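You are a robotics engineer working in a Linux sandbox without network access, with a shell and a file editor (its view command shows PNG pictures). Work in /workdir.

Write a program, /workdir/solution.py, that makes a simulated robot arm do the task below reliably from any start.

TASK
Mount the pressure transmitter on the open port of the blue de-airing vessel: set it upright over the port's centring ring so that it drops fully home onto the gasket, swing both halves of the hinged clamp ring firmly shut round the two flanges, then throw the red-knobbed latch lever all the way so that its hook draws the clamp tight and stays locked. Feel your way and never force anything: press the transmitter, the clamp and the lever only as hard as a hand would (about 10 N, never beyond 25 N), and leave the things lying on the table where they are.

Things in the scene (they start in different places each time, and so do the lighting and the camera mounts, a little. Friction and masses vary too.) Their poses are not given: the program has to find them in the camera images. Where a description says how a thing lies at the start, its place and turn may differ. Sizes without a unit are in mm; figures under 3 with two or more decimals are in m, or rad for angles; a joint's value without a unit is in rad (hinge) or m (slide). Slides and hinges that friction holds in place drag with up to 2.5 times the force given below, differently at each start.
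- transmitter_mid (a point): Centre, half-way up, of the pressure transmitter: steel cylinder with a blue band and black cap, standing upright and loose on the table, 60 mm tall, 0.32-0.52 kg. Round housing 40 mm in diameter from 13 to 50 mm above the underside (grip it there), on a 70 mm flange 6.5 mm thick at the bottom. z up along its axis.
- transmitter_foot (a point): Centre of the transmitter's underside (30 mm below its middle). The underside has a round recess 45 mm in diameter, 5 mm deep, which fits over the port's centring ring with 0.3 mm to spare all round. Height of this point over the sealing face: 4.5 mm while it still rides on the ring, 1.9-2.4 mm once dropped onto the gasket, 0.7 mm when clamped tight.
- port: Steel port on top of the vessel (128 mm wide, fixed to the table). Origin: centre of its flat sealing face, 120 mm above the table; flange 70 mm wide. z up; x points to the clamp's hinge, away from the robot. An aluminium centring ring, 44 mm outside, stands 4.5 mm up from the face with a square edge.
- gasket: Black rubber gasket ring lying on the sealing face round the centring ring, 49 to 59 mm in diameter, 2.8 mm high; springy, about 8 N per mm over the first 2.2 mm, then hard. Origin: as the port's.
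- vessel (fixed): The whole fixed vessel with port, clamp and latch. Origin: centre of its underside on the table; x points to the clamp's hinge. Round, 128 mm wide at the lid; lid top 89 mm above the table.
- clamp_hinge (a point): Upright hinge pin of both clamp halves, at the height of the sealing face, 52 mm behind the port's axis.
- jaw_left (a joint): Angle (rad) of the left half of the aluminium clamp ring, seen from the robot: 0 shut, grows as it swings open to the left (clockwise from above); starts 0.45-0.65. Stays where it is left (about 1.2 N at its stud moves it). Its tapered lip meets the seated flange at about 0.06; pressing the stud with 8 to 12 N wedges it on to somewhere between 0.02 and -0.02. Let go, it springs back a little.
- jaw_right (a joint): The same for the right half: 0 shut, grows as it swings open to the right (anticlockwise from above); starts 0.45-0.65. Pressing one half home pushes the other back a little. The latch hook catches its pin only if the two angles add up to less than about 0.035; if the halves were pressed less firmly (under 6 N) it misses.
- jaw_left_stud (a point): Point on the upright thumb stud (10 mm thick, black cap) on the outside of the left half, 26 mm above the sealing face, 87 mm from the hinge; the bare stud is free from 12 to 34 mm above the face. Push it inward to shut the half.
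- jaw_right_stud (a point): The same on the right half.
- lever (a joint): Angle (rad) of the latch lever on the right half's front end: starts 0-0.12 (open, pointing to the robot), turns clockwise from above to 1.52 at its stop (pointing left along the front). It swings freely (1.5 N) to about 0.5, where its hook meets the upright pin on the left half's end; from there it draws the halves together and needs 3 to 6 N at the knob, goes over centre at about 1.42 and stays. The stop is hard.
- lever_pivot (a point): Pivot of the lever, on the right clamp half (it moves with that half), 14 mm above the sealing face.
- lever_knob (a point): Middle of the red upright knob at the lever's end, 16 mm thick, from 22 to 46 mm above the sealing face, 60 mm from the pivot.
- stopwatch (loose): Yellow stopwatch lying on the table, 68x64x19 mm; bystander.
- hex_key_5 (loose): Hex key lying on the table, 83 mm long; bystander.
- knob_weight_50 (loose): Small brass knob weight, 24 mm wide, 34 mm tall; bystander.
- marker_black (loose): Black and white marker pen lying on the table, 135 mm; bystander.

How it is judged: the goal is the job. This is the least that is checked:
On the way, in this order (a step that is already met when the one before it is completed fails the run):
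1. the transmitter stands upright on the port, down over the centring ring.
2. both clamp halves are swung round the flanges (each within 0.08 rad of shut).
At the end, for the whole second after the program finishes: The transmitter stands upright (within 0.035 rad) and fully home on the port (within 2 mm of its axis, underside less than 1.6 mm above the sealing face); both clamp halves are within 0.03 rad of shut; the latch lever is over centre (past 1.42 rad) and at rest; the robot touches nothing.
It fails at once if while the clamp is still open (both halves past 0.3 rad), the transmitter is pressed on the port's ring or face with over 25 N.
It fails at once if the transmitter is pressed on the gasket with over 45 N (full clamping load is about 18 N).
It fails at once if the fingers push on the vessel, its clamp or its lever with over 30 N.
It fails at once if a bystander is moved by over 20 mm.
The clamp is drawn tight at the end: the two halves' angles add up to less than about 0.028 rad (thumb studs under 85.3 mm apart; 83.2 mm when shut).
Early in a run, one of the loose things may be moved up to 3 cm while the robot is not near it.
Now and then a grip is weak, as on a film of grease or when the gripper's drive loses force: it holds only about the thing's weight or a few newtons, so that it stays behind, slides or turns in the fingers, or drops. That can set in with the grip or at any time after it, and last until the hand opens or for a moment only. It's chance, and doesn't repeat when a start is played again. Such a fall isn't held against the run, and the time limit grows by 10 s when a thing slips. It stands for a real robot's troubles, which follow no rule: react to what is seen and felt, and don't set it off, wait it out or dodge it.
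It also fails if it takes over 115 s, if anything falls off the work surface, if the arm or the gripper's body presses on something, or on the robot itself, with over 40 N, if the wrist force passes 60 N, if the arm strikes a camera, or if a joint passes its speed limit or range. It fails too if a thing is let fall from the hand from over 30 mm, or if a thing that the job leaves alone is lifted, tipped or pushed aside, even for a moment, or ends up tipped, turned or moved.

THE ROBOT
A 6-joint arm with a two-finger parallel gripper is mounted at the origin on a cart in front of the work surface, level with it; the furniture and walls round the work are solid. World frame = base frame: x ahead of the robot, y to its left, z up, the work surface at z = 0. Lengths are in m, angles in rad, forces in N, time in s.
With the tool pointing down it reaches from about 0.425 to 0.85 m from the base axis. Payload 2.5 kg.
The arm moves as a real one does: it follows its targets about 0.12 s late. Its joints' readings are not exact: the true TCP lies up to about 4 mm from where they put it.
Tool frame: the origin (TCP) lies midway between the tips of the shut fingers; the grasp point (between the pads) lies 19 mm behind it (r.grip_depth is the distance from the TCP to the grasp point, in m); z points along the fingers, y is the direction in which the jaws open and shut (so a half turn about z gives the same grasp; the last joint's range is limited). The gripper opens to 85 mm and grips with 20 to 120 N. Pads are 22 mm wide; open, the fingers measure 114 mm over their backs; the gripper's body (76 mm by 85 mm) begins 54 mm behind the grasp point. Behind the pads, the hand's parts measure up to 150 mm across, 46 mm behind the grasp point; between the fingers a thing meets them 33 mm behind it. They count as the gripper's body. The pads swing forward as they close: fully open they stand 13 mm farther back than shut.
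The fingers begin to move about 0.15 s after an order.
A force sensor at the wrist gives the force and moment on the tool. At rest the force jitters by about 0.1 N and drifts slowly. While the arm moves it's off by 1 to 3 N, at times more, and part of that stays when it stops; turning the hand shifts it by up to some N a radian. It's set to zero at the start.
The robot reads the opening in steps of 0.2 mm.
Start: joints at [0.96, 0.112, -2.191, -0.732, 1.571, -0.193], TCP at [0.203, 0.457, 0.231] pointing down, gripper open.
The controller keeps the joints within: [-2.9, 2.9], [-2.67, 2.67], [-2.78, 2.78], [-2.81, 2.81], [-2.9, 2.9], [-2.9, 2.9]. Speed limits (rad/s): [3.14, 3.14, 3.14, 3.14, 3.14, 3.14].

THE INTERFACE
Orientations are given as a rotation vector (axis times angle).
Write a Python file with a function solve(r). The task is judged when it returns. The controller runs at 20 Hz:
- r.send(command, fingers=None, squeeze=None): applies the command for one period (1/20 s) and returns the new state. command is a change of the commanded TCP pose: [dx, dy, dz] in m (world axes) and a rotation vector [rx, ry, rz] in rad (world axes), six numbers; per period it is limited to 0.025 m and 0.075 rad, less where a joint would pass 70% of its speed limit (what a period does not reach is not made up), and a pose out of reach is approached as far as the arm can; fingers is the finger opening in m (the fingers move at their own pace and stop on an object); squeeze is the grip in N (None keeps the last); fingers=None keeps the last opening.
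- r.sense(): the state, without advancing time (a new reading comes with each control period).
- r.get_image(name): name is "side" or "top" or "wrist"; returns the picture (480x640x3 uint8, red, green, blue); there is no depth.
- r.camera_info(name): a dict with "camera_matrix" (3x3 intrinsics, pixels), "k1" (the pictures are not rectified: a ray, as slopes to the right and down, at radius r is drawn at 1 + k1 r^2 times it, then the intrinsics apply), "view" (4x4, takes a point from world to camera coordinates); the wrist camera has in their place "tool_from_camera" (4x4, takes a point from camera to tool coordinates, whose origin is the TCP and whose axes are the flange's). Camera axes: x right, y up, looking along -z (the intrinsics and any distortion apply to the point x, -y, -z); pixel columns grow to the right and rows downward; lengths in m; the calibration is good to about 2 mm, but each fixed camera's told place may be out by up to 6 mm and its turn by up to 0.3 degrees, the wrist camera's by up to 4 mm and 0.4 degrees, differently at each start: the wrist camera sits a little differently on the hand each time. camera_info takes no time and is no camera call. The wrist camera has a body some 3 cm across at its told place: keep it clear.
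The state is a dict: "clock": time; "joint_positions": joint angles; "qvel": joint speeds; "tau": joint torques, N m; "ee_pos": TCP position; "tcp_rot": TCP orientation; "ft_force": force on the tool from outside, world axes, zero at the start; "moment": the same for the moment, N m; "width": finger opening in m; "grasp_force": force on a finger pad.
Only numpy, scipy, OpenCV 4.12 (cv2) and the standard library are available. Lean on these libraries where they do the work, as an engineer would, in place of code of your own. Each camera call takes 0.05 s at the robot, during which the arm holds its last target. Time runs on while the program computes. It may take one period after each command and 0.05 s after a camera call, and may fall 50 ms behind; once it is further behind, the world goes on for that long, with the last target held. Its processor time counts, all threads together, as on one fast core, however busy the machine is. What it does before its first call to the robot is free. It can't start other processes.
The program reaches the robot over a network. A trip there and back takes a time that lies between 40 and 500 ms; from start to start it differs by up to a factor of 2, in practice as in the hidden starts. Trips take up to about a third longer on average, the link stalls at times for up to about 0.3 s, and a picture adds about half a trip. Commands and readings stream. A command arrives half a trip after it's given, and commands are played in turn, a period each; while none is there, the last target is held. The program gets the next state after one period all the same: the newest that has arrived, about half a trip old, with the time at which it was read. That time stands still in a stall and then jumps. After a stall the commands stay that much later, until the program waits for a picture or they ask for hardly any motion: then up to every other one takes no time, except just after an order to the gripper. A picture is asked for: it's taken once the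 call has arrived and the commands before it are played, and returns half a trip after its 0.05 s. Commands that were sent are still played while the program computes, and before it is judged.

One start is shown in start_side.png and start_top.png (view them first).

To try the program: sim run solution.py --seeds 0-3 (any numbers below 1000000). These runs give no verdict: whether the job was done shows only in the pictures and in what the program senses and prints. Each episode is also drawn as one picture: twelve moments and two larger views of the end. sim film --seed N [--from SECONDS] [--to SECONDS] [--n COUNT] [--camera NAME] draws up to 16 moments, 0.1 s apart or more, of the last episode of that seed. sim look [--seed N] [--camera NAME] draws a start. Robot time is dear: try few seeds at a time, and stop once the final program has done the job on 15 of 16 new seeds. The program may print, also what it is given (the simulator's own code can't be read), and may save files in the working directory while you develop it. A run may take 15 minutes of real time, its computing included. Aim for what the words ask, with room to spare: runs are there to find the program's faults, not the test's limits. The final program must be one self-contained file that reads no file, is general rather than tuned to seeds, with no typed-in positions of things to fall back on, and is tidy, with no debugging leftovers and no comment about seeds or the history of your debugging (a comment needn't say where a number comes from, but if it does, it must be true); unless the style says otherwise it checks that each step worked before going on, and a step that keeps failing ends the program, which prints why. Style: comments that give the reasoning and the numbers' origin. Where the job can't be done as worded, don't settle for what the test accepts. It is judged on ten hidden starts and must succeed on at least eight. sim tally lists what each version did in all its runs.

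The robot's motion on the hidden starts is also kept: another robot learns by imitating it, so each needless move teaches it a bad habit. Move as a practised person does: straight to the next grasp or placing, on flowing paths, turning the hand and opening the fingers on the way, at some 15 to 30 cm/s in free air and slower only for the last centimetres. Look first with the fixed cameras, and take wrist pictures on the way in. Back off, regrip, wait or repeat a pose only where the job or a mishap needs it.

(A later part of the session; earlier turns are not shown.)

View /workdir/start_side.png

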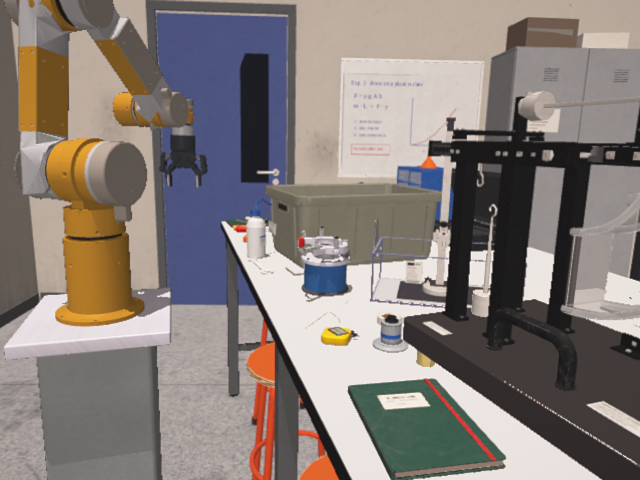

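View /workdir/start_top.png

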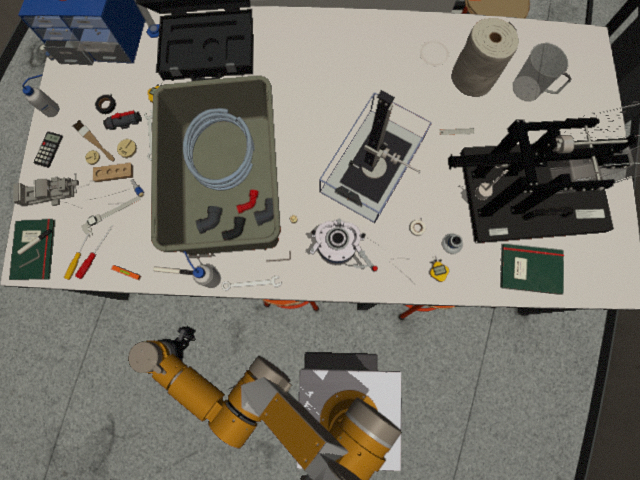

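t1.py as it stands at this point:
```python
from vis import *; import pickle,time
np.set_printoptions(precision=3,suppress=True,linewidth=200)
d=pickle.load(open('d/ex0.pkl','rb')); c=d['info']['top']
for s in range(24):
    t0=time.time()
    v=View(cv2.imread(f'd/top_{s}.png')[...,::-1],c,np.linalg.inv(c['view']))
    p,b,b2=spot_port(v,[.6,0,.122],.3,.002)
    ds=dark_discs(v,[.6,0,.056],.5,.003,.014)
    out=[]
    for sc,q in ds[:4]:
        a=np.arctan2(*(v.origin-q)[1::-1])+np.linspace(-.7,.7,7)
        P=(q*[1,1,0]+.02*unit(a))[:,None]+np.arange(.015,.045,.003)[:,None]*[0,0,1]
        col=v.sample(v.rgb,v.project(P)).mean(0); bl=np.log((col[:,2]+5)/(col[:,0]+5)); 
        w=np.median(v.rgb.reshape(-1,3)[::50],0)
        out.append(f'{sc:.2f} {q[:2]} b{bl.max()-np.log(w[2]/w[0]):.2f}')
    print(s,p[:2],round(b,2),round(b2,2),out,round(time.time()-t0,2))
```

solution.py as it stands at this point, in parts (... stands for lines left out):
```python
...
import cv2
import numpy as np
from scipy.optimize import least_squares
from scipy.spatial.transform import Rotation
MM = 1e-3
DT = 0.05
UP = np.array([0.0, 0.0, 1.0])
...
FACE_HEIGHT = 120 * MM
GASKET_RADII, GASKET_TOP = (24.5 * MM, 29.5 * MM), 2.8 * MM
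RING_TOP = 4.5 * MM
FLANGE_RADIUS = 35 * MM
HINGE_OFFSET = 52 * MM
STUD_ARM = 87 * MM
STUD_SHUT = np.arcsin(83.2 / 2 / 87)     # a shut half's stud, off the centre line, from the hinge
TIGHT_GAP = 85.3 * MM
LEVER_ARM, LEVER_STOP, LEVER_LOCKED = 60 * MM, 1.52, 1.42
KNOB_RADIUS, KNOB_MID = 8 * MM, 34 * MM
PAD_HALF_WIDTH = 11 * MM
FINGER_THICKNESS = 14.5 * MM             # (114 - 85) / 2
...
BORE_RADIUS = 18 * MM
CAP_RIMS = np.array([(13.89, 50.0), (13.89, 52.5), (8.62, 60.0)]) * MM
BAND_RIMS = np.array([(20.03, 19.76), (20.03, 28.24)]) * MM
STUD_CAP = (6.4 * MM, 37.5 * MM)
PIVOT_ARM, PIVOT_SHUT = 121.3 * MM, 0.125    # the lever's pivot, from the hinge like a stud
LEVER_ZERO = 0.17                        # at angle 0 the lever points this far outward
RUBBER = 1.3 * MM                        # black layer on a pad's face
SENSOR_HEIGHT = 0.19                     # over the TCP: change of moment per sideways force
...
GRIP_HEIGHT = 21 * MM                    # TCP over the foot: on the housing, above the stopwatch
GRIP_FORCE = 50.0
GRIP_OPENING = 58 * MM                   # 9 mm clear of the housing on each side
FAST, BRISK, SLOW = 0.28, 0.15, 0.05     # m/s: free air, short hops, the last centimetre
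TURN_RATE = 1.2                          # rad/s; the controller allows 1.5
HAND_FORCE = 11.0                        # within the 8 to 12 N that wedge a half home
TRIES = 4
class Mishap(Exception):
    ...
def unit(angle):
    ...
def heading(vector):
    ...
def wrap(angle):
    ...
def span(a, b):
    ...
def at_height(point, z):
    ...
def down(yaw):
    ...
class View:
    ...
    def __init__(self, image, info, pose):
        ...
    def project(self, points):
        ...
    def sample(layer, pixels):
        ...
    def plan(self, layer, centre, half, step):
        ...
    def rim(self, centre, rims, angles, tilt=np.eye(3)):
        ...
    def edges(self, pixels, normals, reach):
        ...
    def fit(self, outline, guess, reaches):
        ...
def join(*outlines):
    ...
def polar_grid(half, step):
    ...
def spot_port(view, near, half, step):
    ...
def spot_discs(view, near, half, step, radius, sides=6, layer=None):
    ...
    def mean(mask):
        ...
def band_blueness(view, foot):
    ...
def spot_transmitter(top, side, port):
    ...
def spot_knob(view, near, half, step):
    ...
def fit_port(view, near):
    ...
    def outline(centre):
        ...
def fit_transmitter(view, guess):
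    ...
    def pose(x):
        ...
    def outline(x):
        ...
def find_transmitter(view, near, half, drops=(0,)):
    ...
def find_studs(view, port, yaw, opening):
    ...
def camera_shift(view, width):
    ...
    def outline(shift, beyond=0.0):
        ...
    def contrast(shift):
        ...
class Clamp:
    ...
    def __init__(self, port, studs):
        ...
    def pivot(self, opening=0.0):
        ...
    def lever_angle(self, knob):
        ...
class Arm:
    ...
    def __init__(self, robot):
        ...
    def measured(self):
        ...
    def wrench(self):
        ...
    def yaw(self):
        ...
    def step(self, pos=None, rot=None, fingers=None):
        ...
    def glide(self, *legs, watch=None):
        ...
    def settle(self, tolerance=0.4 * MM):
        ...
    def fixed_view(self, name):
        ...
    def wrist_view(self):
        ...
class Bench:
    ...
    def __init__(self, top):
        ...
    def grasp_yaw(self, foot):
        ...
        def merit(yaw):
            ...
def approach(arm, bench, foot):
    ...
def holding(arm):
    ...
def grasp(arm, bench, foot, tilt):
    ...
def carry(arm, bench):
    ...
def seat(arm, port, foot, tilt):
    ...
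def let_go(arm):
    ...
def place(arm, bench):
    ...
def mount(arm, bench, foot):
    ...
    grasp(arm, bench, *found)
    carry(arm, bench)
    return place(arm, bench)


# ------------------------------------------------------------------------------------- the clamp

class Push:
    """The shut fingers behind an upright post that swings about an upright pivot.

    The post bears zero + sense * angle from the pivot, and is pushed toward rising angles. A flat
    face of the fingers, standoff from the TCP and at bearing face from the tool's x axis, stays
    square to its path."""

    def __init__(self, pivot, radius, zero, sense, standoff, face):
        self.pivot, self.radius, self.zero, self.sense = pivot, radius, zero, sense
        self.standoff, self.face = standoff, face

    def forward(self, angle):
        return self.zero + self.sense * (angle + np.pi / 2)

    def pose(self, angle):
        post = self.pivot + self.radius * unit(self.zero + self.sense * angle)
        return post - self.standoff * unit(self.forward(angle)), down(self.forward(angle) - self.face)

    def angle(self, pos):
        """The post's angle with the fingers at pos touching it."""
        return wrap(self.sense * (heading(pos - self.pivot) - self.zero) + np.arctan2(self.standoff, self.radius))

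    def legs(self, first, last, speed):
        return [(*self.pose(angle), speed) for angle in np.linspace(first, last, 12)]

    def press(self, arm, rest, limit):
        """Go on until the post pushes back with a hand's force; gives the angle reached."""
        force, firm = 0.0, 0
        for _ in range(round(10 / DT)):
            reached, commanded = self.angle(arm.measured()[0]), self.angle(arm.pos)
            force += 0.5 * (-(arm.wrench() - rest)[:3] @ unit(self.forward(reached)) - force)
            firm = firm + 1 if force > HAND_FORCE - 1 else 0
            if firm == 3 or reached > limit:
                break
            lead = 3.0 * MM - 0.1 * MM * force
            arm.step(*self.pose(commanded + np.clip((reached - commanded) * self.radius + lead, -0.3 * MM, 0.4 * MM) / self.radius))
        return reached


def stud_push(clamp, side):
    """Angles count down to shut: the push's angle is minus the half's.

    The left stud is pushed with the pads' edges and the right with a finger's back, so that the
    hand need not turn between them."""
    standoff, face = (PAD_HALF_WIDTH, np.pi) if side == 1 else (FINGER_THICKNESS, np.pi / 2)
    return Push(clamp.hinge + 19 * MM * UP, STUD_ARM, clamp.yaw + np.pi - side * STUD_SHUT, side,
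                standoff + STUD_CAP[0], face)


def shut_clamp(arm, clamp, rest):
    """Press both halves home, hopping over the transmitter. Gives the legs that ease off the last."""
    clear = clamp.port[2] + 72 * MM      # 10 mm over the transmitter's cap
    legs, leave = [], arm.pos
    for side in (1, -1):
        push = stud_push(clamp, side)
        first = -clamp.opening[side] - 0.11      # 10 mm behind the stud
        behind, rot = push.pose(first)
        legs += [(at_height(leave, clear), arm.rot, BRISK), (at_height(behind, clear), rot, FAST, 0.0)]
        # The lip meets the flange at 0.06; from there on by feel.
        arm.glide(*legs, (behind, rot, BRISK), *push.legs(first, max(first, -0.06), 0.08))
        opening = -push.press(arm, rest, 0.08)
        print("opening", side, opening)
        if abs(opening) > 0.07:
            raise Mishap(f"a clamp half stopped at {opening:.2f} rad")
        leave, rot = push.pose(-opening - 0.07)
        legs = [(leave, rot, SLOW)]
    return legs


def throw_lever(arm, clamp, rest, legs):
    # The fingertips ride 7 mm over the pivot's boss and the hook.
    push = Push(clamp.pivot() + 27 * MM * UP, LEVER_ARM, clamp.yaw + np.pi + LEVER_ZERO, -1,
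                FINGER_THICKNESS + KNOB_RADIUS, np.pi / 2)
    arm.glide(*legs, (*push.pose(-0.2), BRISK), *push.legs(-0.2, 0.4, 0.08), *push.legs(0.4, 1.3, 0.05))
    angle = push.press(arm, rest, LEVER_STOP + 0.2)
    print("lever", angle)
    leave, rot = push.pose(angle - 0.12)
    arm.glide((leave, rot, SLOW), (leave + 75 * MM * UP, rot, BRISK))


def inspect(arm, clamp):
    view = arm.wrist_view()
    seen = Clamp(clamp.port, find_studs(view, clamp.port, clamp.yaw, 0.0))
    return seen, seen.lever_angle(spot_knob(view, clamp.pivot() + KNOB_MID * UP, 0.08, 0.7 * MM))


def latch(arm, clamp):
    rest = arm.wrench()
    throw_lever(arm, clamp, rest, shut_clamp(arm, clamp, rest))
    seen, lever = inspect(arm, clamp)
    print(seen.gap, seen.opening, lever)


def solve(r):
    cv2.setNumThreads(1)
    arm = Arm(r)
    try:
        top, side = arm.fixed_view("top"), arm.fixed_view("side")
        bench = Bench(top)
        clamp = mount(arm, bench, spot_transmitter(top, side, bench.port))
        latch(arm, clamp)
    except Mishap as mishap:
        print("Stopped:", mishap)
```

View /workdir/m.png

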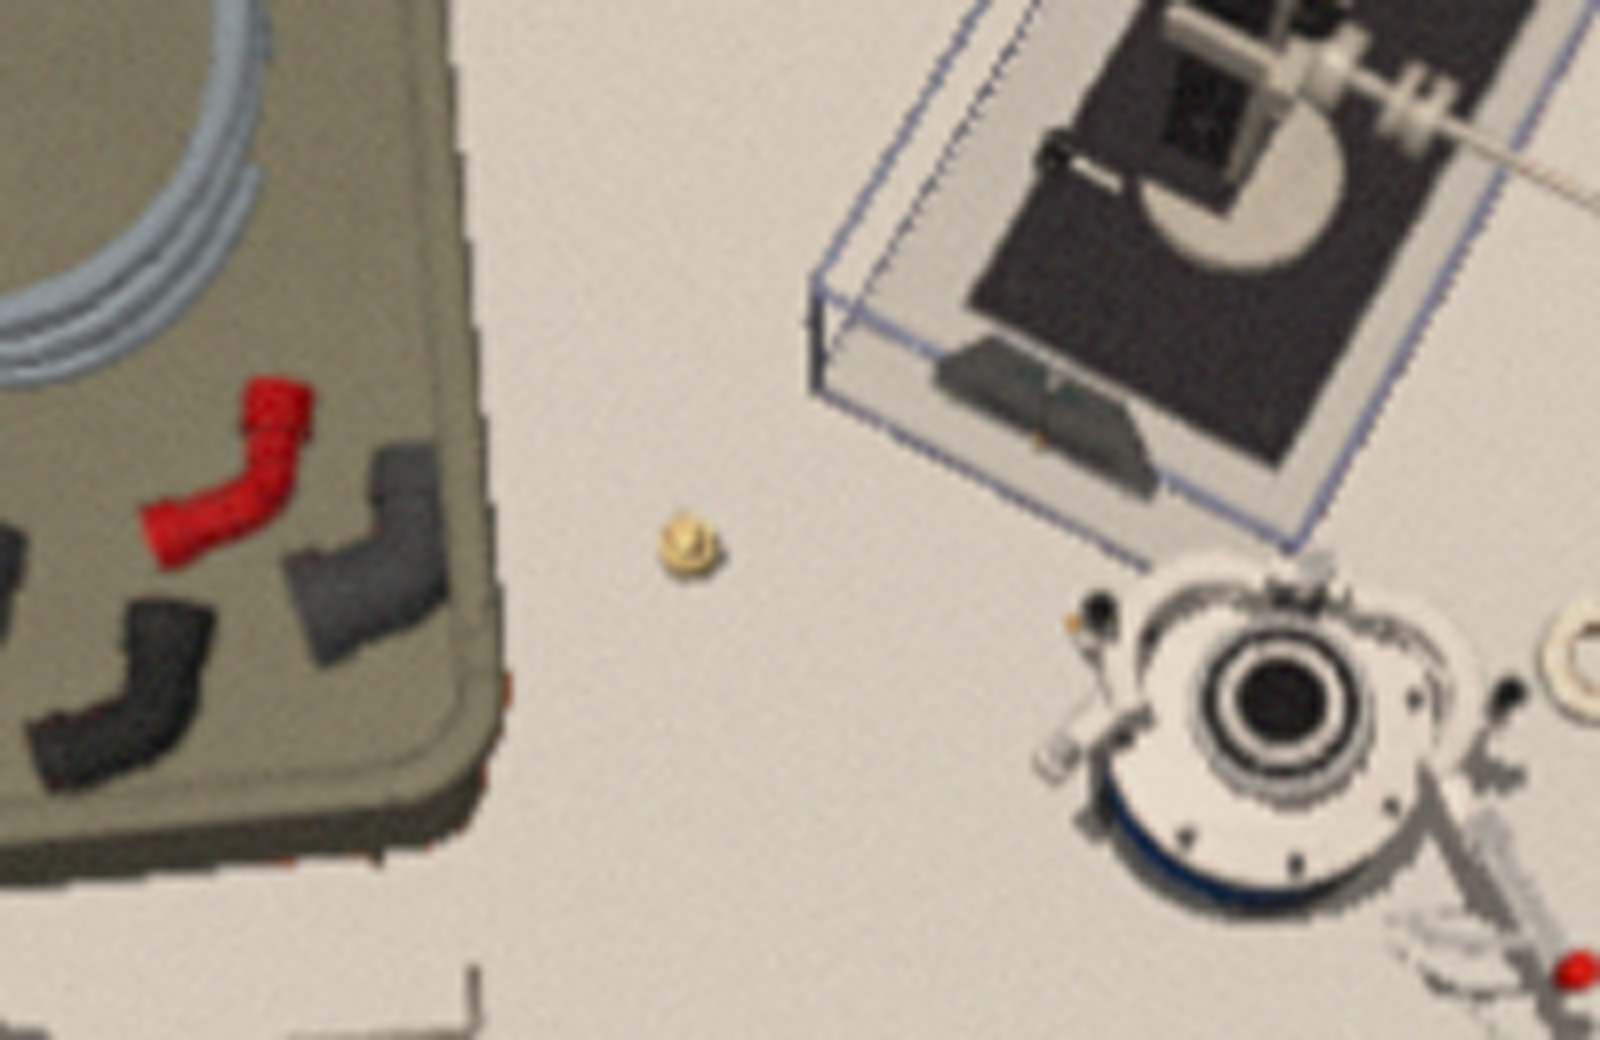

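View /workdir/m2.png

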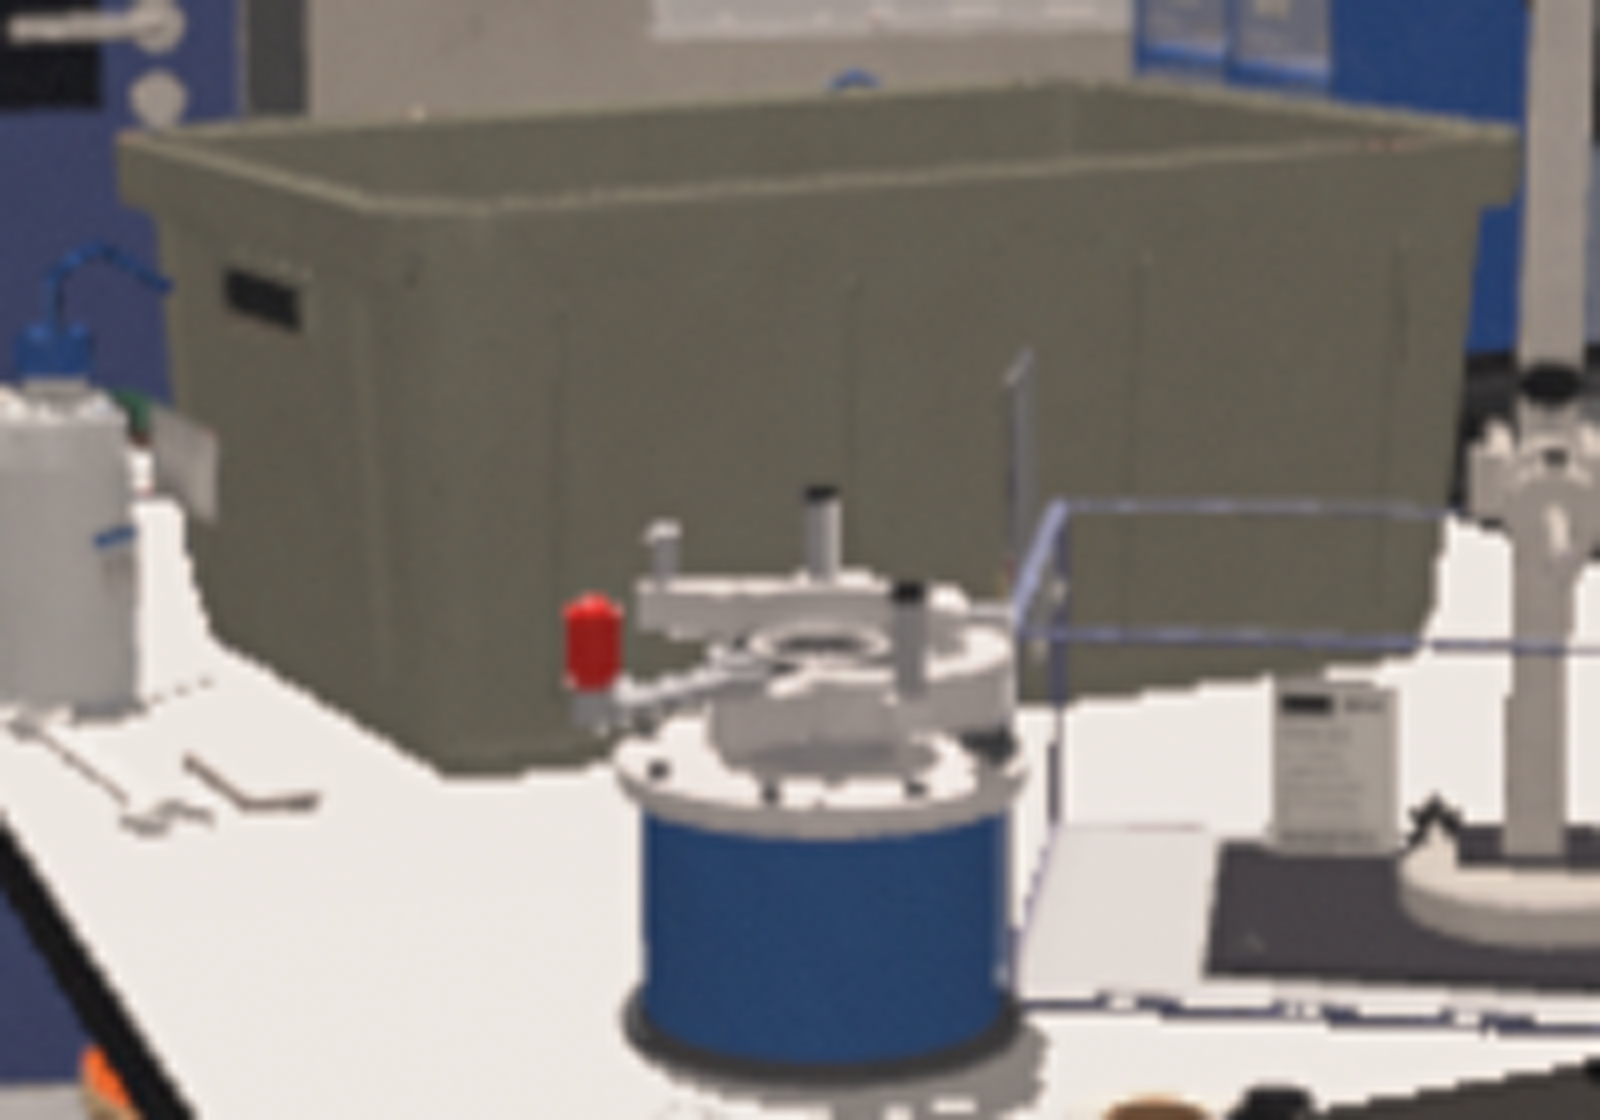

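```bash
cd /workdir; for s in $(seq 24 79); do f=$(sim look --seed $s --camera top | awk '{print $2}'); mv $f d/top_$s.png; done
cat > geo3.py <<'E'
exec(open('geo2.py').read().split("X,Y=")[0])
def tri(a,b):
    o1,d1=ray(d['info']['top'],220+a[0]/8-.5,140+a[1]/8-.5);o2,d2=ray(d['info']['side'],255+b[0]/8-.5,165+b[1]/8-.5)
    t=np.linalg.lstsq(np.c_[d1,-d2],o2-o1,rcond=None)[0]; return o1+t[0]*d1,o2+t[1]*d2
for n,a,b in (('tote',(500,690),(500,210)),('tote corner',(470,775),(410,212)),('caseR',(1295,548),(1018,635)),('caseL',(818,283),(1060,505)),('dialR',(1120,400),(1008,378)),('dialL',(990,338),(1030,350)),('port',(1280,700),(820,643))): print(n,tri(a,b))
for uv in ((452,0),(500,690),(400,805),(0,845)):
    o,dd=ray(d['info']['top'],220+uv[0]/8-.5,140+uv[1]/8-.5); print(o+dd*(.22-o[2])/dd[2])
from solution import *
I=d['info']; sift=cv2.SIFT_create(); g0=cv2.cvtColor(d['top'],cv2.COLOR_RGB2GRAY); m=np.zeros_like(g0); m[20:300,100:560]=1; k0,d0=sift.detectAndCompute(g0,m)
out=[]
for s in range(80):
    im=cv2.imread(f'd/top_{s}.png'); k,dd=sift.detectAndCompute(cv2.cvtColor(im,cv2.COLOR_BGR2GRAY),None)
    ms=[a for a,b in cv2.BFMatcher().knnMatch(d0,dd,2) if a.distance<.8*b.distance]
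    H,_=cv2.findHomography(np.float32([k[a.trainIdx].pt for a in ms]),np.float32([k0[a.queryIdx].pt for a in ms]),cv2.RANSAC,1.5)
    top=View(cv2.warpPerspective(im,H,(640,480))[...,::-1],I['top'],np.linalg.inv(I['top']['view'])); b=Bench(top); f=spot_transmitter(top,top,b.port)
    out.append([s,*b.port[:2],b.yaw,span(b.knob,b.port),*f[:2],span(f,b.knob),b.grasp_yaw(f)])
out=np.array(out); np.save('d/dist.npy',out); print(out[np.argsort(out[:,2])])
E
python3 geo3.py
```

```text
tote (array([0.552, 0.218, 0.227]), array([0.553, 0.217, 0.227]))
tote corner (array([0.522, 0.228, 0.227]), array([0.521, 0.228, 0.227]))
caseR (array([ 0.633, -0.074,  0.12 ]), array([ 0.632, -0.074,  0.12 ]))
caseL (array([0.738, 0.108, 0.123]), array([0.731, 0.111, 0.121]))
dialR (array([ 0.669, -0.002,  0.191]), array([0.662, 0.001, 0.188]))
dialL (array([0.693, 0.045, 0.19 ]), array([0.69 , 0.046, 0.189]))
port (array([ 0.573, -0.067,  0.122]), array([ 0.569, -0.065,  0.121]))
[0.812 0.242 0.22 ]
[0.553 0.218 0.22 ]
[0.512 0.252 0.22 ]
[0.498 0.391 0.22 ]
Traceback (most recent call last):
  File "/workdir/geo3.py", line 15, in <module>
    top=View(cv2.warpPerspective(im,H,(640,480))[...,::-1],I['top'],np.linalg.inv(I['top']['view'])); b=Bench(top); f=spot_transmitter(top,top,b.port)
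                                                                                                        ~~~~~^^^^^
  File "/workdir/solution.py", line 443, in __init__
    self.knob = spot_knob(top, self.port + KNOB_MID * UP, 0.18, 2 * MM)
                ~~~~~~~~~^^^^^^^^^^^^^^^^^^^^^^^^^^^^^^^^^^^^^^^^^^^^^^
  File "/workdir/solution.py", line 222, in spot_knob
    raise Mishap("the latch knob is not in view")
solution.Mishap: the latch knob is not in view
```

```bash
cd /workdir; sed -i 's/^    top=View(cv2.warp\(.*\); b=Bench(top); f=/    top=View(cv2.warp\1\n    try: b=Bench(top)\n    except Mishap: print("knob",s); continue\n    f=/' geo3.py; python3 geo3.py | tail -n +12; wc -l solution.py
```

```text
knob 20
knob 71
[[25.     0.462 -0.17  -0.176  0.141  0.455 -0.384  0.15   0.1  ]
 [54.     0.467 -0.14   0.123  0.149  0.527 -0.263  0.132 -0.1  ]
 [69.     0.465 -0.14   0.122  0.144  0.559 -0.301  0.168  0.8  ]
 [72.     0.578 -0.11  -0.109  0.149  0.514 -0.317  0.103  0.2  ]
 [56.     0.575 -0.107  0.033  0.143  0.445 -0.37   0.153  0.3  ]
 [43.     0.573 -0.103  0.11   0.145  0.443 -0.376  0.158  0.4  ]
 [60.     0.515 -0.103  0.153  0.144  0.442 -0.379  0.149  0.5  ]
 [31.     0.58  -0.1   -0.096  0.142  0.499 -0.366  0.161  0.2  ]
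 [77.     0.485 -0.098 -0.069  0.146  0.429 -0.409  0.203  0.2  ]
 [79.     0.58  -0.098 -0.225  0.143  0.562 -0.332  0.167  1.5  ]
 [ 2.     0.487 -0.098 -0.205  0.146  0.603 -0.304  0.248  1.   ]
 [46.     0.58  -0.098  0.079  0.145  0.51  -0.395  0.174  0.3  ]
 [15.     0.502 -0.09  -0.146  0.146  0.481 -0.279  0.117  0.2  ]
 [75.     0.55  -0.09  -0.046  0.141  0.564 -0.325  0.161  1.4  ]
 [67.     0.565 -0.088 -0.031  0.147  0.453 -0.396  0.193  0.3  ]
 [33.     0.542 -0.088 -0.146  0.143  0.476 -0.399  0.212  0.2  ]
 [17.     0.58  -0.085 -0.216  0.142  0.45  -0.358  0.181  0.1  ]
 [59.     0.507 -0.085  0.015  0.149  0.553 -0.323  0.175  1.2  ]
 [ 7.     0.51  -0.085 -0.166  0.143  0.472 -0.348  0.174  0.1  ]
 [40.     0.497 -0.083 -0.166  0.146  0.431 -0.268  0.092 -0.1  ]
 [30.     0.5   -0.083  0.049  0.146  0.535 -0.279  0.137  0.3  ]
 [22.     0.565 -0.08   0.056  0.148  0.46  -0.433  0.231  0.4  ]
 [61.     0.45  -0.08   0.105  0.148  0.573 -0.336  0.234  1.5  ]
 [10.     0.583 -0.077 -0.127  0.146  0.439 -0.277  0.103  0.2  ]
 [ 3.     0.53  -0.077 -0.086  0.14   0.471 -0.379  0.198  0.2  ]
 [26.     0.57  -0.072 -0.014  0.14   0.521 -0.279  0.101  0.3  ]
 [35.     0.49  -0.072  0.286  0.149  0.476 -0.384  0.175  0.6  ]
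 [38.     0.568 -0.07   0.06   0.145  0.49  -0.423  0.232  0.4  ]
 [36.     0.505 -0.07  -0.146  0.14   0.424 -0.367  0.198  0.2  ]
 [32.     0.542 -0.068 -0.127  0.143  0.476 -0.414  0.245  0.2  ]
 [ 0.     0.573 -0.068 -0.195  0.147  0.594 -0.327  0.205  1.5  ]
 [58.     0.527 -0.068 -0.06   0.148  0.443 -0.383  0.201  0.2  ]
 [ 9.     0.58  -0.062  0.11   0.145  0.45  -0.279  0.108  0.4  ]
 [73.     0.57  -0.06   0.282  0.147  0.503 -0.305  0.108  0.6  ]
 [27.     0.575 -0.06  -0.004  0.149  0.508 -0.235  0.059  0.9  ]
 [51.     0.583 -0.06  -0.186  0.143  0.435 -0.407  0.252  0.1  ]
 [44.     0.457 -0.058  0.221  0.146  0.527 -0.246  0.139  0.5  ]
 [14.     0.578 -0.052  0.166  0.143  0.493 -0.427  0.247  0.5  ]
 [ 6.     0.57  -0.052 -0.156  0.141  0.43  -0.423  0.274  0.1  ]
 [28.     0.53  -0.043 -0.185  0.149  0.499 -0.389  0.256  0.1  ]
 [39.     0.51  -0.043 -0.108  0.146  0.507 -0.232  0.124  0.2  ]
 [42.     0.578 -0.037  0.065  0.142  0.483 -0.269  0.113  0.4  ]
 [13.     0.487 -0.037 -0.022  0.148  0.459 -0.276  0.135  0.3  ]
 [76.     0.542 -0.03   0.041  0.144  0.539 -0.278  0.15   0.3  ]
 [21.     0.54  -0.028 -0.185  0.146  0.428 -0.409  0.282  0.1  ]
 [ 4.     0.583 -0.028 -0.254  0.145  0.52  -0.325  0.211 -0.   ]
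 [64.     0.58  -0.025 -0.238  0.139  0.527 -0.326  0.218 -0.1  ]
 [45.     0.57  -0.025  0.166  0.143  0.465 -0.379  0.229  0.5  ]
 [12.     0.54  -0.025 -0.079  0.148  0.463 -0.284  0.148  0.2  ]
 [74.     0.583 -0.025  0.117  0.147  0.453 -0.389  0.243  0.8  ]
 [ 5.     0.507 -0.022 -0.022  0.148  0.42  -0.376  0.236  0.3  ]
 [29.     0.525 -0.02  -0.247  0.141  0.48  -0.37   0.267  0.1  ]
 [48.     0.565 -0.015  0.022  0.144  0.537 -0.292  0.167  0.3  ]
 [37.     0.575 -0.005 -0.055  0.139  0.417 -0.317  0.215  0.2  ]
 [ 8.     0.532 -0.003  0.141  0.145  0.452 -0.353  0.222  0.4  ]
 [66.     0.58   0.003  0.135  0.148  0.422 -0.404  0.29   0.4  ]
 [55.     0.55   0.013 -0.156  0.144  0.504 -0.344  0.261  0.1  ]
 [50.     0.515  0.013  0.128  0.141  0.484 -0.261  0.153  0.4  ]
 [41.     0.583  0.013  0.153  0.144  0.474 -0.295  0.185  0.5  ]
 [11.     0.547  0.015 -0.225  0.143  0.457 -0.258  0.18   0.1  ]
 [16.     0.542  0.022 -0.012  0.147  0.438 -0.296  0.201  0.3  ]
 [68.     0.57   0.03  -0.026  0.141  0.465 -0.324  0.242  0.3  ]
 [19.     0.575  0.03  -0.156  0.147  0.449 -0.369  0.296  0.1  ]
 [57.     0.537  0.037 -0.137  0.144  0.411 -0.379  0.314  0.2  ]
 [34.     0.527  0.037  0.147  0.147  0.513 -0.397  0.309  0.3  ]
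 [65.     0.54   0.037 -0.278  0.14   0.488 -0.344  0.301 -0.   ]
 [47.     0.565  0.045 -0.338  0.141  0.474 -0.33   0.296 -0.   ]
 [52.     0.55   0.048 -0.185  0.146  0.483 -0.355  0.305  0.1  ]
 [24.     0.552  0.055  0.037  0.147  0.448 -0.39   0.323  0.3  ]
 [62.     0.58   0.062 -0.206  0.143  0.482 -0.263  0.23   0.1  ]
 [18.     0.595  0.072 -0.326  0.142  0.434 -0.337  0.331 -0.   ]
 [23.     0.607  0.077 -0.225  0.143  0.537 -0.315  0.3   -0.2  ]
 [63.     0.568  0.08   0.1    0.151  0.431 -0.421  0.375  0.4  ]
 [49.     0.573  0.085 -0.086  0.14   0.513 -0.31   0.291  0.2  ]
 [53.     0.555  0.1    0.264  0.146  0.495 -0.26   0.225  0.6  ]
 [ 1.     0.573  0.103  0.057  0.14   0.464 -0.258  0.245  0.4  ]
 [78.     0.578  0.103  0.159  0.146  0.476 -0.37   0.344  0.5  ]
 [70.     0.51   0.105  0.166  0.143  0.44  -0.196  0.173  0.5  ]]
684 solution.py
```

```bash
cd /workdir; cat > clr.py <<'E'
import numpy as np, itertools
from scipy.spatial.transform import Rotation as Ro
from solution import unit,down
pts=[]
S=[0,7,8,25,38,60,73,89,100]; HX=[11,11,11,12,16,19,19,19,19]; HY=[7.5,7.5,13,17,32,45,53,62,58]
for s in np.arange(0,101,4):
    hx,hy=np.interp(s,S,HX),np.interp(s,S,HY)
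    for u in np.linspace(-1,1,7): pts+=[(hx*u,hy,-s),(hx*u,-hy,-s),(hx,hy*u,-s),(-hx,hy*u,-s)]
for s in np.arange(73,150,8):
    for a in np.linspace(0,6.28,24): pts.append((np.clip(46*np.cos(a),-38,38),np.clip(46*np.sin(a),-42.5,42.5),-s))
for a in np.linspace(0,6.28,8):
    for s in (129,144): pts.append((79+15*np.cos(a),14+15*np.sin(a),-s))
H=np.array(pts,float)
def comb(dxy,dz): return np.where((dxy>0)&(dz>0),np.hypot(dxy,dz),np.maximum(dxy,dz))
def tote(P):
    q=P[...,:2]-[555,260]; c,s=np.cos(.093),np.sin(.093); u=-(q[...,0]*c+q[...,1]*s); v=-(-q[...,0]*s+q[...,1]*c)
    return comb(comb(u,v)-42,P[...,2]-227)
def dial(P):
    a,b=np.array([655,-20]),np.array([703,68]); t=np.clip((P[...,:2]-a)@(b-a)/((b-a)@(b-a)),0,1)
    return comb(np.linalg.norm(P[...,:2]-a-t[...,None]*(b-a),axis=-1)-3,P[...,2]-192)
def trans(P):
    r=np.hypot(P[...,0],P[...,1]); return np.minimum(np.minimum(comb(r-20,P[...,2]-53),comb(r-14,P[...,2]-63)),comb(r-110,P[...,2]-11))
ports=[(x,y,w) for x,y in [(510,105),(550,105),(580,105),(607,80),(595,40),(584,0),(584,-40),(584,-70),(584,-100)] for w in(-.25,0,.25)]
def ev(side,face,nrm,lean,ldir,up,gap=6):
    fa,touch={'edge':(np.pi,[-11,0,-up]),'front':(0,[11,0,-up]),'back':(np.pi/2*-side,[0,14.5*side,-up])}[face]
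    R=Ro.from_rotvec(lean*unit(ldir+np.pi/2))*down(nrm-fa); out=[99,99,99]
    for a in (.65+gap/87,.35,-.02):
        stud=np.array([52,0,38])+87*np.array([-np.cos(a+.4986),side*np.sin(a+.4986),0])
        P=R.apply(H-touch)+stud-6.4*unit(nrm); out[2]=min(out[2],trans(P).min())
        for x,y,w in ports:
            W=Ro.from_euler('z',w).apply(P)+[x,y,120]; out[0]=min(out[0],tote(W).min()); out[1]=min(out[1],dial(W).min())
    return np.round(out)
if __name__=='__main__':
  for side in (1,-1):
   for face in ('edge','back'):
    res=[]
    for nrm,lean,ldir,up in itertools.product((120,135,150),(0,15,22,30),(90,110,135,160),(12,)):
        o=ev(side,face,-side*np.radians(nrm),np.radians(lean),-side*np.radians(ldir),up); res.append((o.min(),nrm,lean,ldir,o))
    for l in (0,15,22,30):
      for r in sorted([r for r in res if r[2]==l],key=lambda r:-r[0])[:1+(l>0)*2]: print(side,face,r[1:])
E
python3 clr.py
```

```text
1 edge (120, 0, 90, array([-21.,  -3.,  11.]))
1 edge (120, 15, 90, array([-8., -3.,  2.]))
1 edge (120, 15, 110, array([-9., -3.,  3.]))
1 edge (135, 15, 90, array([-11.,  -3.,  -3.]))
1 edge (120, 22, 90, array([-3., -3., -1.]))
1 edge (120, 22, 110, array([-4., -3.,  0.]))
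1 edge (135, 22, 90, array([-4., -3., -6.]))
1 edge (120, 30, 90, array([-3., -3., -4.]))
1 edge (120, 30, 110, array([-4., -2., -3.]))
1 edge (150, 30, 135, array([-5., -2., -2.]))
1 back (150, 0, 90, array([-25.,  -3.,  14.]))
1 back (150, 15, 110, array([-13.,  -3.,  10.]))
1 back (150, 15, 90, array([-15.,  -3.,   8.]))
1 back (150, 15, 135, array([-15.,  -3.,  12.]))
1 back (150, 22, 110, array([-6., -3.,  8.]))
1 back (150, 22, 90, array([-9., -3.,  6.]))
1 back (150, 22, 135, array([-9., -3., 12.]))
1 back (150, 30, 90, array([-2., -3.,  2.]))
1 back (150, 30, 110, array([-1., -3.,  5.]))
1 back (150, 30, 135, array([-2., -3., 11.]))
-1 edge (120, 0, 90, array([99., -3., 11.]))
-1 edge (120, 15, 90, array([97., -3.,  2.]))
-1 edge (120, 15, 110, array([98., -3.,  3.]))
-1 edge (120, 15, 135, array([99., -3.,  6.]))
-1 edge (120, 22, 90, array([84., -3., -1.]))
-1 edge (120, 22, 110, array([84., -3.,  0.]))
-1 edge (120, 22, 135, array([90., -3.,  4.]))
-1 edge (120, 30, 110, array([66., -3., -3.]))
-1 edge (120, 30, 135, array([76., -3.,  2.]))
-1 edge (120, 30, 160, array([96., -3., 11.]))
-1 back (120, 0, 90, array([99., -3., 13.]))
-1 back (120, 15, 90, array([84., -3.,  6.]))
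-1 back (120, 15, 110, array([83., -3.,  8.]))
-1 back (120, 15, 135, array([86., -3., 11.]))
-1 back (120, 22, 90, array([76., -3.,  2.]))
-1 back (120, 22, 110, array([75., -3.,  5.]))
-1 back (120, 22, 135, array([80., -3., 10.]))
-1 back (120, 30, 90, array([61., -3., -1.]))
-1 back (120, 30, 110, array([66., -3.,  3.]))
-1 back (120, 30, 135, array([73., -3.,  9.]))
```

```bash
cd /workdir; cat > clr2.py <<'E'
from clr import *
def dial(P):
    f=np.clip((P[...,2:]-120)/70,0,1); a=np.array([660,-19])+f*[8,18]; b=np.array([707,66])+f*[-14,-18]
    t=np.clip(((P[...,:2]-a)*(b-a)).sum(-1)/((b-a)**2).sum(-1),0,1)
    return comb(np.linalg.norm(P[...,:2]-a-t[...,None]*(b-a),axis=-1)-2,P[...,2]-192)
def one(side,face,a,nrm,lean,ldir,up):
    nrm,ldir=-side*np.radians([nrm,ldir]); lean=np.radians(lean)
    fa,touch={'edge':(np.pi,[-11,0,-up]),'back':(np.pi/2*-side,[0,14.5*side,-up])}[face]
    R=Ro.from_rotvec(lean*unit(ldir+np.pi/2))*down(nrm-fa); out=[99,99,99]
    stud=np.array([52,0,38])+87*np.array([-np.cos(a+.4986),side*np.sin(a+.4986),0])
    P=R.apply(H-touch)+stud-6.4*unit(nrm); out[2]=trans(P).min()
    for x,y,w in ports:
        W=Ro.from_euler('z',w).apply(P)+[x,y,120]; out[0]=min(out[0],tote(W).min()); out[1]=min(out[1],dial(W).min())
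    return np.round(out)
if __name__=='__main__':
 for side in (1,-1):
  for face in ('edge','back'):
   for a,ns in ((.72,(145,160,175)),(.35,(125,140,155)),(0,(105,120,135))):
    res=[(one(side,face,a,n,l,d,13),n,l,d) for n,l,d in itertools.product(ns,(0,12,20,28),(90,120,150,180))]
    for l in (0,12,20,28): print(side,face,a,[r for r in sorted([r for r in res if r[2]==l],key=lambda r:-r[0].min())[:1+(l>0)]])
E
python3 clr2.py
```

```text
1 edge 0.72 [(array([-22.,   2.,  14.]), 175, 0, 90)]
1 edge 0.72 [(array([-13.,   5.,  13.]), 175, 12, 90), (array([-13.,   7.,  13.]), 175, 12, 120)]
1 edge 0.72 [(array([-6.,  8., 12.]), 175, 20, 90), (array([-6.,  8., 13.]), 175, 20, 120)]
1 edge 0.72 [(array([ 2.,  9., 12.]), 175, 28, 90), (array([2., 8., 6.]), 175, 28, 120)]
1 edge 0.35 [(array([-13.,  22.,  14.]), 125, 0, 90)]
1 edge 0.35 [(array([ 0., 24., 13.]), 140, 12, 90), (array([-0., 29., 11.]), 155, 12, 90)]
1 edge 0.35 [(array([10., 26., 13.]), 140, 20, 90), (array([ 8., 21., 13.]), 125, 20, 90)]
1 edge 0.35 [(array([17., 22., 11.]), 125, 28, 90), (array([ 8., 35., 15.]), 125, 28, 120)]
1 edge 0 [(array([ 8., 42., 14.]), 105, 0, 90)]
1 edge 0 [(array([17., 51., 14.]), 105, 12, 120), (array([21., 44., 13.]), 105, 12, 90)]
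1 edge 0 [(array([13., 63., 13.]), 105, 20, 150), (array([23., 56., 11.]), 105, 20, 120)]
1 edge 0 [(array([16., 68., 13.]), 105, 28, 150), (array([17., 63.,  8.]), 120, 28, 150)]
1 back 0.72 [(array([-12.,  -2.,  14.]), 175, 0, 90)]
1 back 0.72 [(array([-1., -1., 13.]), 175, 12, 120), (array([-3., -2., 12.]), 175, 12, 90)]
1 back 0.72 [(array([ 0.,  2., 15.]), 175, 20, 150), (array([ 1., -2., 11.]), 175, 20, 90)]
1 back 0.72 [(array([ 6.,  5., 16.]), 175, 28, 150), (array([ 1.,  2., 15.]), 160, 28, 120)]
1 back 0.35 [(array([-8., 11., 14.]), 155, 0, 90)]
1 back 0.35 [(array([ 5., 15., 13.]), 155, 12, 90), (array([ 5., 20., 14.]), 155, 12, 120)]
1 back 0.35 [(array([14., 24., 15.]), 155, 20, 120), (array([14., 13., 12.]), 155, 20, 90)]
1 back 0.35 [(array([22., 27., 13.]), 155, 28, 120), (array([13., 34., 18.]), 155, 28, 150)]
1 back 0 [(array([ 2., 32., 14.]), 135, 0, 90)]
1 back 0 [(array([13., 46., 14.]), 135, 12, 150), (array([18., 44., 11.]), 135, 12, 120)]
1 back 0 [(array([18., 54., 14.]), 135, 20, 150), (array([28., 50., 10.]), 135, 20, 120)]
1 back 0 [(array([19., 59., 14.]), 135, 28, 150), (array([13., 61., 13.]), 120, 28, 150)]
-1 edge 0.72 [(array([99., -2., 14.]), 145, 0, 90)]
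-1 edge 0.72 [(array([99., -2., 13.]), 145, 12, 90), (array([99., -2., 14.]), 145, 12, 120)]
-1 edge 0.72 [(array([99., -2., 13.]), 145, 20, 90), (array([99., -2., 14.]), 145, 20, 120)]
-1 edge 0.72 [(array([97., -2., 13.]), 145, 28, 90), (array([99., -2., 14.]), 145, 28, 120)]
-1 edge 0.35 [(array([99., 17., 14.]), 155, 0, 90)]
-1 edge 0.35 [(array([99., 15., 14.]), 125, 12, 120), (array([99., 16., 14.]), 125, 12, 150)]
-1 edge 0.35 [(array([99., 18., 15.]), 125, 20, 120), (array([99., 18., 14.]), 125, 20, 150)]
-1 edge 0.35 [(array([98., 18., 15.]), 125, 28, 120), (array([99., 19., 15.]), 140, 28, 150)]
-1 edge 0 [(array([99., 28., 14.]), 105, 0, 90)]
-1 edge 0 [(array([99., 39., 14.]), 105, 12, 120), (array([99., 34., 13.]), 105, 12, 90)]
-1 edge 0 [(array([99., 46., 13.]), 105, 20, 150), (array([99., 47., 13.]), 120, 20, 180)]
-1 edge 0 [(array([97., 49., 13.]), 105, 28, 150), (array([99., 49., 13.]), 135, 28, 180)]
-1 back 0.72 [(array([99., -2., 14.]), 145, 0, 90)]
-1 back 0.72 [(array([99., -1., 13.]), 145, 12, 90), (array([99., -2., 15.]), 145, 12, 120)]
-1 back 0.72 [(array([82., -2., 13.]), 145, 20, 90), (array([92., -2., 15.]), 145, 20, 120)]
-1 back 0.72 [(array([65., -2., 13.]), 145, 28, 90), (array([79., -2., 16.]), 145, 28, 120)]
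-1 back 0.35 [(array([99.,  1., 14.]), 125, 0, 90)]
-1 back 0.35 [(array([99.,  7., 13.]), 125, 12, 180), (array([99.,  6., 15.]), 125, 12, 150)]
-1 back 0.35 [(array([99., 12., 13.]), 125, 20, 180), (array([99., 11., 15.]), 125, 20, 150)]
-1 back 0.35 [(array([99., 17., 18.]), 140, 28, 150), (array([99., 16., 16.]), 125, 28, 150)]
-1 back 0 [(array([99., 18., 14.]), 135, 0, 90)]
-1 back 0 [(array([94., 31., 14.]), 135, 12, 150), (array([99., 28., 14.]), 135, 12, 180)]
-1 back 0 [(array([90., 38., 14.]), 135, 20, 150), (array([99., 35., 14.]), 135, 20, 180)]
-1 back 0 [(array([86., 45., 14.]), 135, 28, 150), (array([99., 40., 14.]), 135, 28, 180)]
```

```bash
cd /workdir; python3 - <<'E'
s=open('solution.py').read()
a=s.index("class Push:"); b=s.index("def inspect(")
s=s[:a]+'''class Push:
    """The shut fingers behind an upright post that swings about an upright pivot.

    The post bears zero + sense * angle from the pivot and is pushed toward rising angles, at the
    pivot's height, by one of the FACES. posture(angle) gives how far that face is skewed from
    square to the path, and the hand's lean as a Rotation."""

    def __init__(self, pivot, arm_length, post_radius, zero, sense, face,
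                 posture=lambda angle: (0.0, Rotation.identity())):
        self.pivot, self.arm_length, self.post_radius = pivot, arm_length, post_radius
        self.zero, self.sense, self.posture = zero, sense, posture
        self.bearing, self.spot = FACES[face]

    def forward(self, angle):
        return self.zero + self.sense * (angle + np.pi / 2)

    def pose(self, angle):
        skew, lean = self.posture(angle)
        facing = self.forward(angle) + skew
        rot = lean * down(facing - self.bearing)
        post = self.pivot + self.arm_length * unit(self.zero + self.sense * angle)
        return post - self.post_radius * unit(facing) - rot.apply(self.spot), rot

    def angle(self, pos, rot):
        """The post's angle if the hand touches it in this pose."""
        facing = heading(rot.apply(unit(-self.bearing)))
        post = pos + rot.apply(self.spot) + self.post_radius * unit(facing)
        return wrap(self.sense * (heading(post - self.pivot) - self.zero))

    def legs(self, first, last, speed):
        return [(*self.pose(angle), speed) for angle in np.linspace(first, last, 12)]

    def press(self, arm, rest, angle, limit):
        """Go on from angle until the post pushes back with a hand's force; gives the angle reached."""
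        force, firm = 0.0, 0
        for _ in range(round(10 / DT)):
            reached = self.angle(*arm.measured())
            force += 0.5 * (-(arm.wrench() - rest)[:3] @ unit(self.forward(reached)) - force)
            firm = firm + 1 if force > HAND_FORCE - 1 else 0
            if firm == 3 or reached > limit:
                break
            lead = 3.0 * MM - 0.1 * MM * force
            angle += np.clip((reached - angle) * self.arm_length + lead, -0.3 * MM, 0.4 * MM) / self.arm_length
            arm.step(*self.pose(angle))
        return reached


def stud_push(clamp, side):
    """The push that shuts the left (side 1) or right (-1) half; its angle is minus the half's.

    Tall furniture may stand within 35 mm of an open half's stud, nearer than the hand is wide. So
    the hand starts right behind the stud, leaning in over the vessel, and straightens as it nears
    the transmitter. The left stud gets the pads' edges and the right a finger's back, which saves
    turning the hand between them."""
    face, most_skew, most_lean, toward = ("edge", 0.25, 0.55, 1.75) if side == 1 else ("back", 0.0, 0.4, 2.7)

    def posture(angle):
        share = np.clip(-angle / 0.7, 0, 1)
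        lean = np.interp(share, [0, 1], [0.25, most_lean])
        return -side * share * most_skew, Rotation.from_rotvec(lean * unit(clamp.yaw - side * toward + np.pi / 2))

    radius, height = STUD_CAP
    return Push(clamp.hinge + height * UP, STUD_ARM, radius, clamp.yaw + np.pi - side * STUD_SHUT, side,
                face, posture)


def shut_clamp(arm, clamp, rest):
    """Press both halves home, hopping over the transmitter. Gives the leg that eases off the last."""
    clear = clamp.port[2] + 74 * MM      # 12 mm over the transmitter's cap
    legs, leave, rot = [], arm.pos, arm.rot
    for side in (1, -1):
        push = stud_push(clamp, side)
        legs.append((at_height(leave, clear), rot, BRISK))
        first = -clamp.opening[side] - 0.08      # 7 mm behind the stud
        behind, rot = push.pose(first)
        legs += [(behind + rot.apply([0, 0, -45 * MM]) + 5 * MM * UP, rot, FAST, 0.0), (behind, rot, BRISK / 2)]
        last = max(first, -0.06)         # the lip meets the flange here; the rest goes by feel
        arm.glide(*legs, *push.legs(first, last, 0.08))
        opening = -push.press(arm, rest, last, 0.08)
        print("opening", side, opening)
        if abs(opening) > 0.07:
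            raise Mishap(f"a clamp half stopped at {opening:.2f} rad")
        leave, rot = push.pose(-opening - 0.07)
        legs = [(leave, rot, SLOW)]
    return legs


def throw_lever(arm, clamp, rest, legs):
    push = Push(clamp.pivot() + 40 * MM * UP, LEVER_ARM, KNOB_RADIUS, clamp.yaw + np.pi + LEVER_ZERO, -1, "back")
    arm.glide(*legs, (*push.pose(-0.2), BRISK), *push.legs(-0.2, 0.4, 0.08), *push.legs(0.4, 1.3, 0.05))
    angle = push.press(arm, rest, 1.3, LEVER_STOP + 0.2)
    print("lever", angle)
    leave, rot = push.pose(angle - 0.12)
    arm.glide((leave, rot, SLOW), (leave + 75 * MM * UP, rot, BRISK))


'''+s[b:]
s=s.replace("TRIES = 4\n",'''TRIES = 4
# Faces of the shut fingers to push with: bearing from the tool's x axis (seen from above), and
# the spot that touches, in the tool frame.
FACES = {"edge": (np.pi, np.array([-PAD_HALF_WIDTH, 0, -12 * MM])),
         "back": (np.pi / 2, np.array([0, -FINGER_THICKNESS, -14 * MM]))}
''')
open('solution.py','w').write(s)
E
cat > clr3.py <<'E'
from clr2 import *
import solution as S
class R:
    def __init__(s,p,rot): s.p,s.r=p,rot; s.log=[]
    def sense(s): return dict(ee_pos=s.p,tcp_rot=s.r.as_rotvec(),ft_force=np.zeros(3),moment=np.zeros(3),width=0)
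    def send(s,c,fingers=None,squeeze=None):
        assert np.linalg.norm(c[3:])<.075; s.p=s.p+c[:3]; s.r=Ro.from_rotvec(c[3:])*s.r; s.log.append((s.p,s.r,s.tag,fingers)); return s.sense()
def press(self,arm,rest,a,lim):
    arm.glide(*self.legs(a,lim-(.07 if lim<1 else .2),.03)); arm.robot.tag+=1; return lim-(.07 if lim<1 else .2)
S.Push.press=press; S.print=lambda *a:0
for x,y,w,a in [(555,105,-.25,.65),(580,105,-.25,.65),(555,105,0,.55),(555,105,.25,.65),(584,-70,-.25,.65),(584,-100,-.25,.65),(584,80,.25,.65),(584,50,.25,.65),(584,0,0,.45)]:
    port=np.array([x,y,120])*1e-3; Hn=port+.052*unit(w); c=S.Clamp(port,[Hn-.087*unit(w-sd*(S.STUD_SHUT+a)) for sd in(1,-1)])
    r=R(port+[0,0,.023],down(w+.25)); r.tag=0; arm=S.Arm(r); S.throw_lever(arm,c,0,S.shut_clamp(arm,c,0))
    o=np.full((4,4),99.); closed=False
    for p,rot,tag,f in r.log:
        closed|=f==0
        if not closed: continue
        W=rot.apply(H)+p*1e3; V=Ro.from_euler('z',-w).apply(W-[x,y,120])
        sd=[1,-1,0,0][tag]; st=99
        if sd and p[2]>.152:
            q=np.array([52,0])+87*np.array([-np.cos(a+.4986),sd*np.sin(a+.4986)]); st=comb(np.linalg.norm(V[:,:2]-q,axis=1)-6.5,V[:,2]-39).min()
        o[tag]=np.minimum(o[tag],[tote(W).min(),dial(W).min(),trans(V).min(),st])
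    print((x,y,w,a),o.round().astype(int).tolist(),len(r.log)/20)
E
python3 clr3.py
```

```text
(555, 105, -0.25, 0.65) [[13, 80, -3, 6], [22, 70, 4, 5], [39, 99, 12, 99], [39, 99, 15, 99]] 11.1
(580, 105, -0.25, 0.65) [[15, 66, -3, 6], [18, 46, 4, 5], [25, 99, 12, 99], [26, 99, 15, 99]] 11.1
(555, 105, 0, 0.55) [[11, 94, -3, 5], [30, 61, 4, 5], [55, 99, 12, 99], [56, 99, 15, 99]] 10.8
(555, 105, 0.25, 0.65) [[8, 95, -3, 6], [42, 37, 4, 5], [76, 86, 12, 99], [76, 99, 15, 99]] 11.1
(584, -70, -0.25, 0.65) [[99, 9, -3, 6], [99, 56, 4, 5], [99, 99, 12, 99], [99, 99, 15, 99]] 11.1
(584, -100, -0.25, 0.65) [[99, 12, -3, 6], [99, 66, 4, 5], [99, 99, 12, 99], [99, 99, 15, 99]] 11.1
(584, 80, 0.25, 0.65) [[36, 59, -3, 6], [59, 7, 4, 5], [87, 53, 12, 99], [87, 99, 15, 99]] 11.1
(584, 50, 0.25, 0.65) [[66, 46, -3, 6], [89, 8, 4, 5], [99, 58, 12, 99], [99, 99, 15, 99]] 11.1
(584, 0, 0, 0.45) [[99, 31, -3, 6], [99, 60, 4, 4], [99, 90, 12, 99], [99, 99, 15, 99]] 10.55
```

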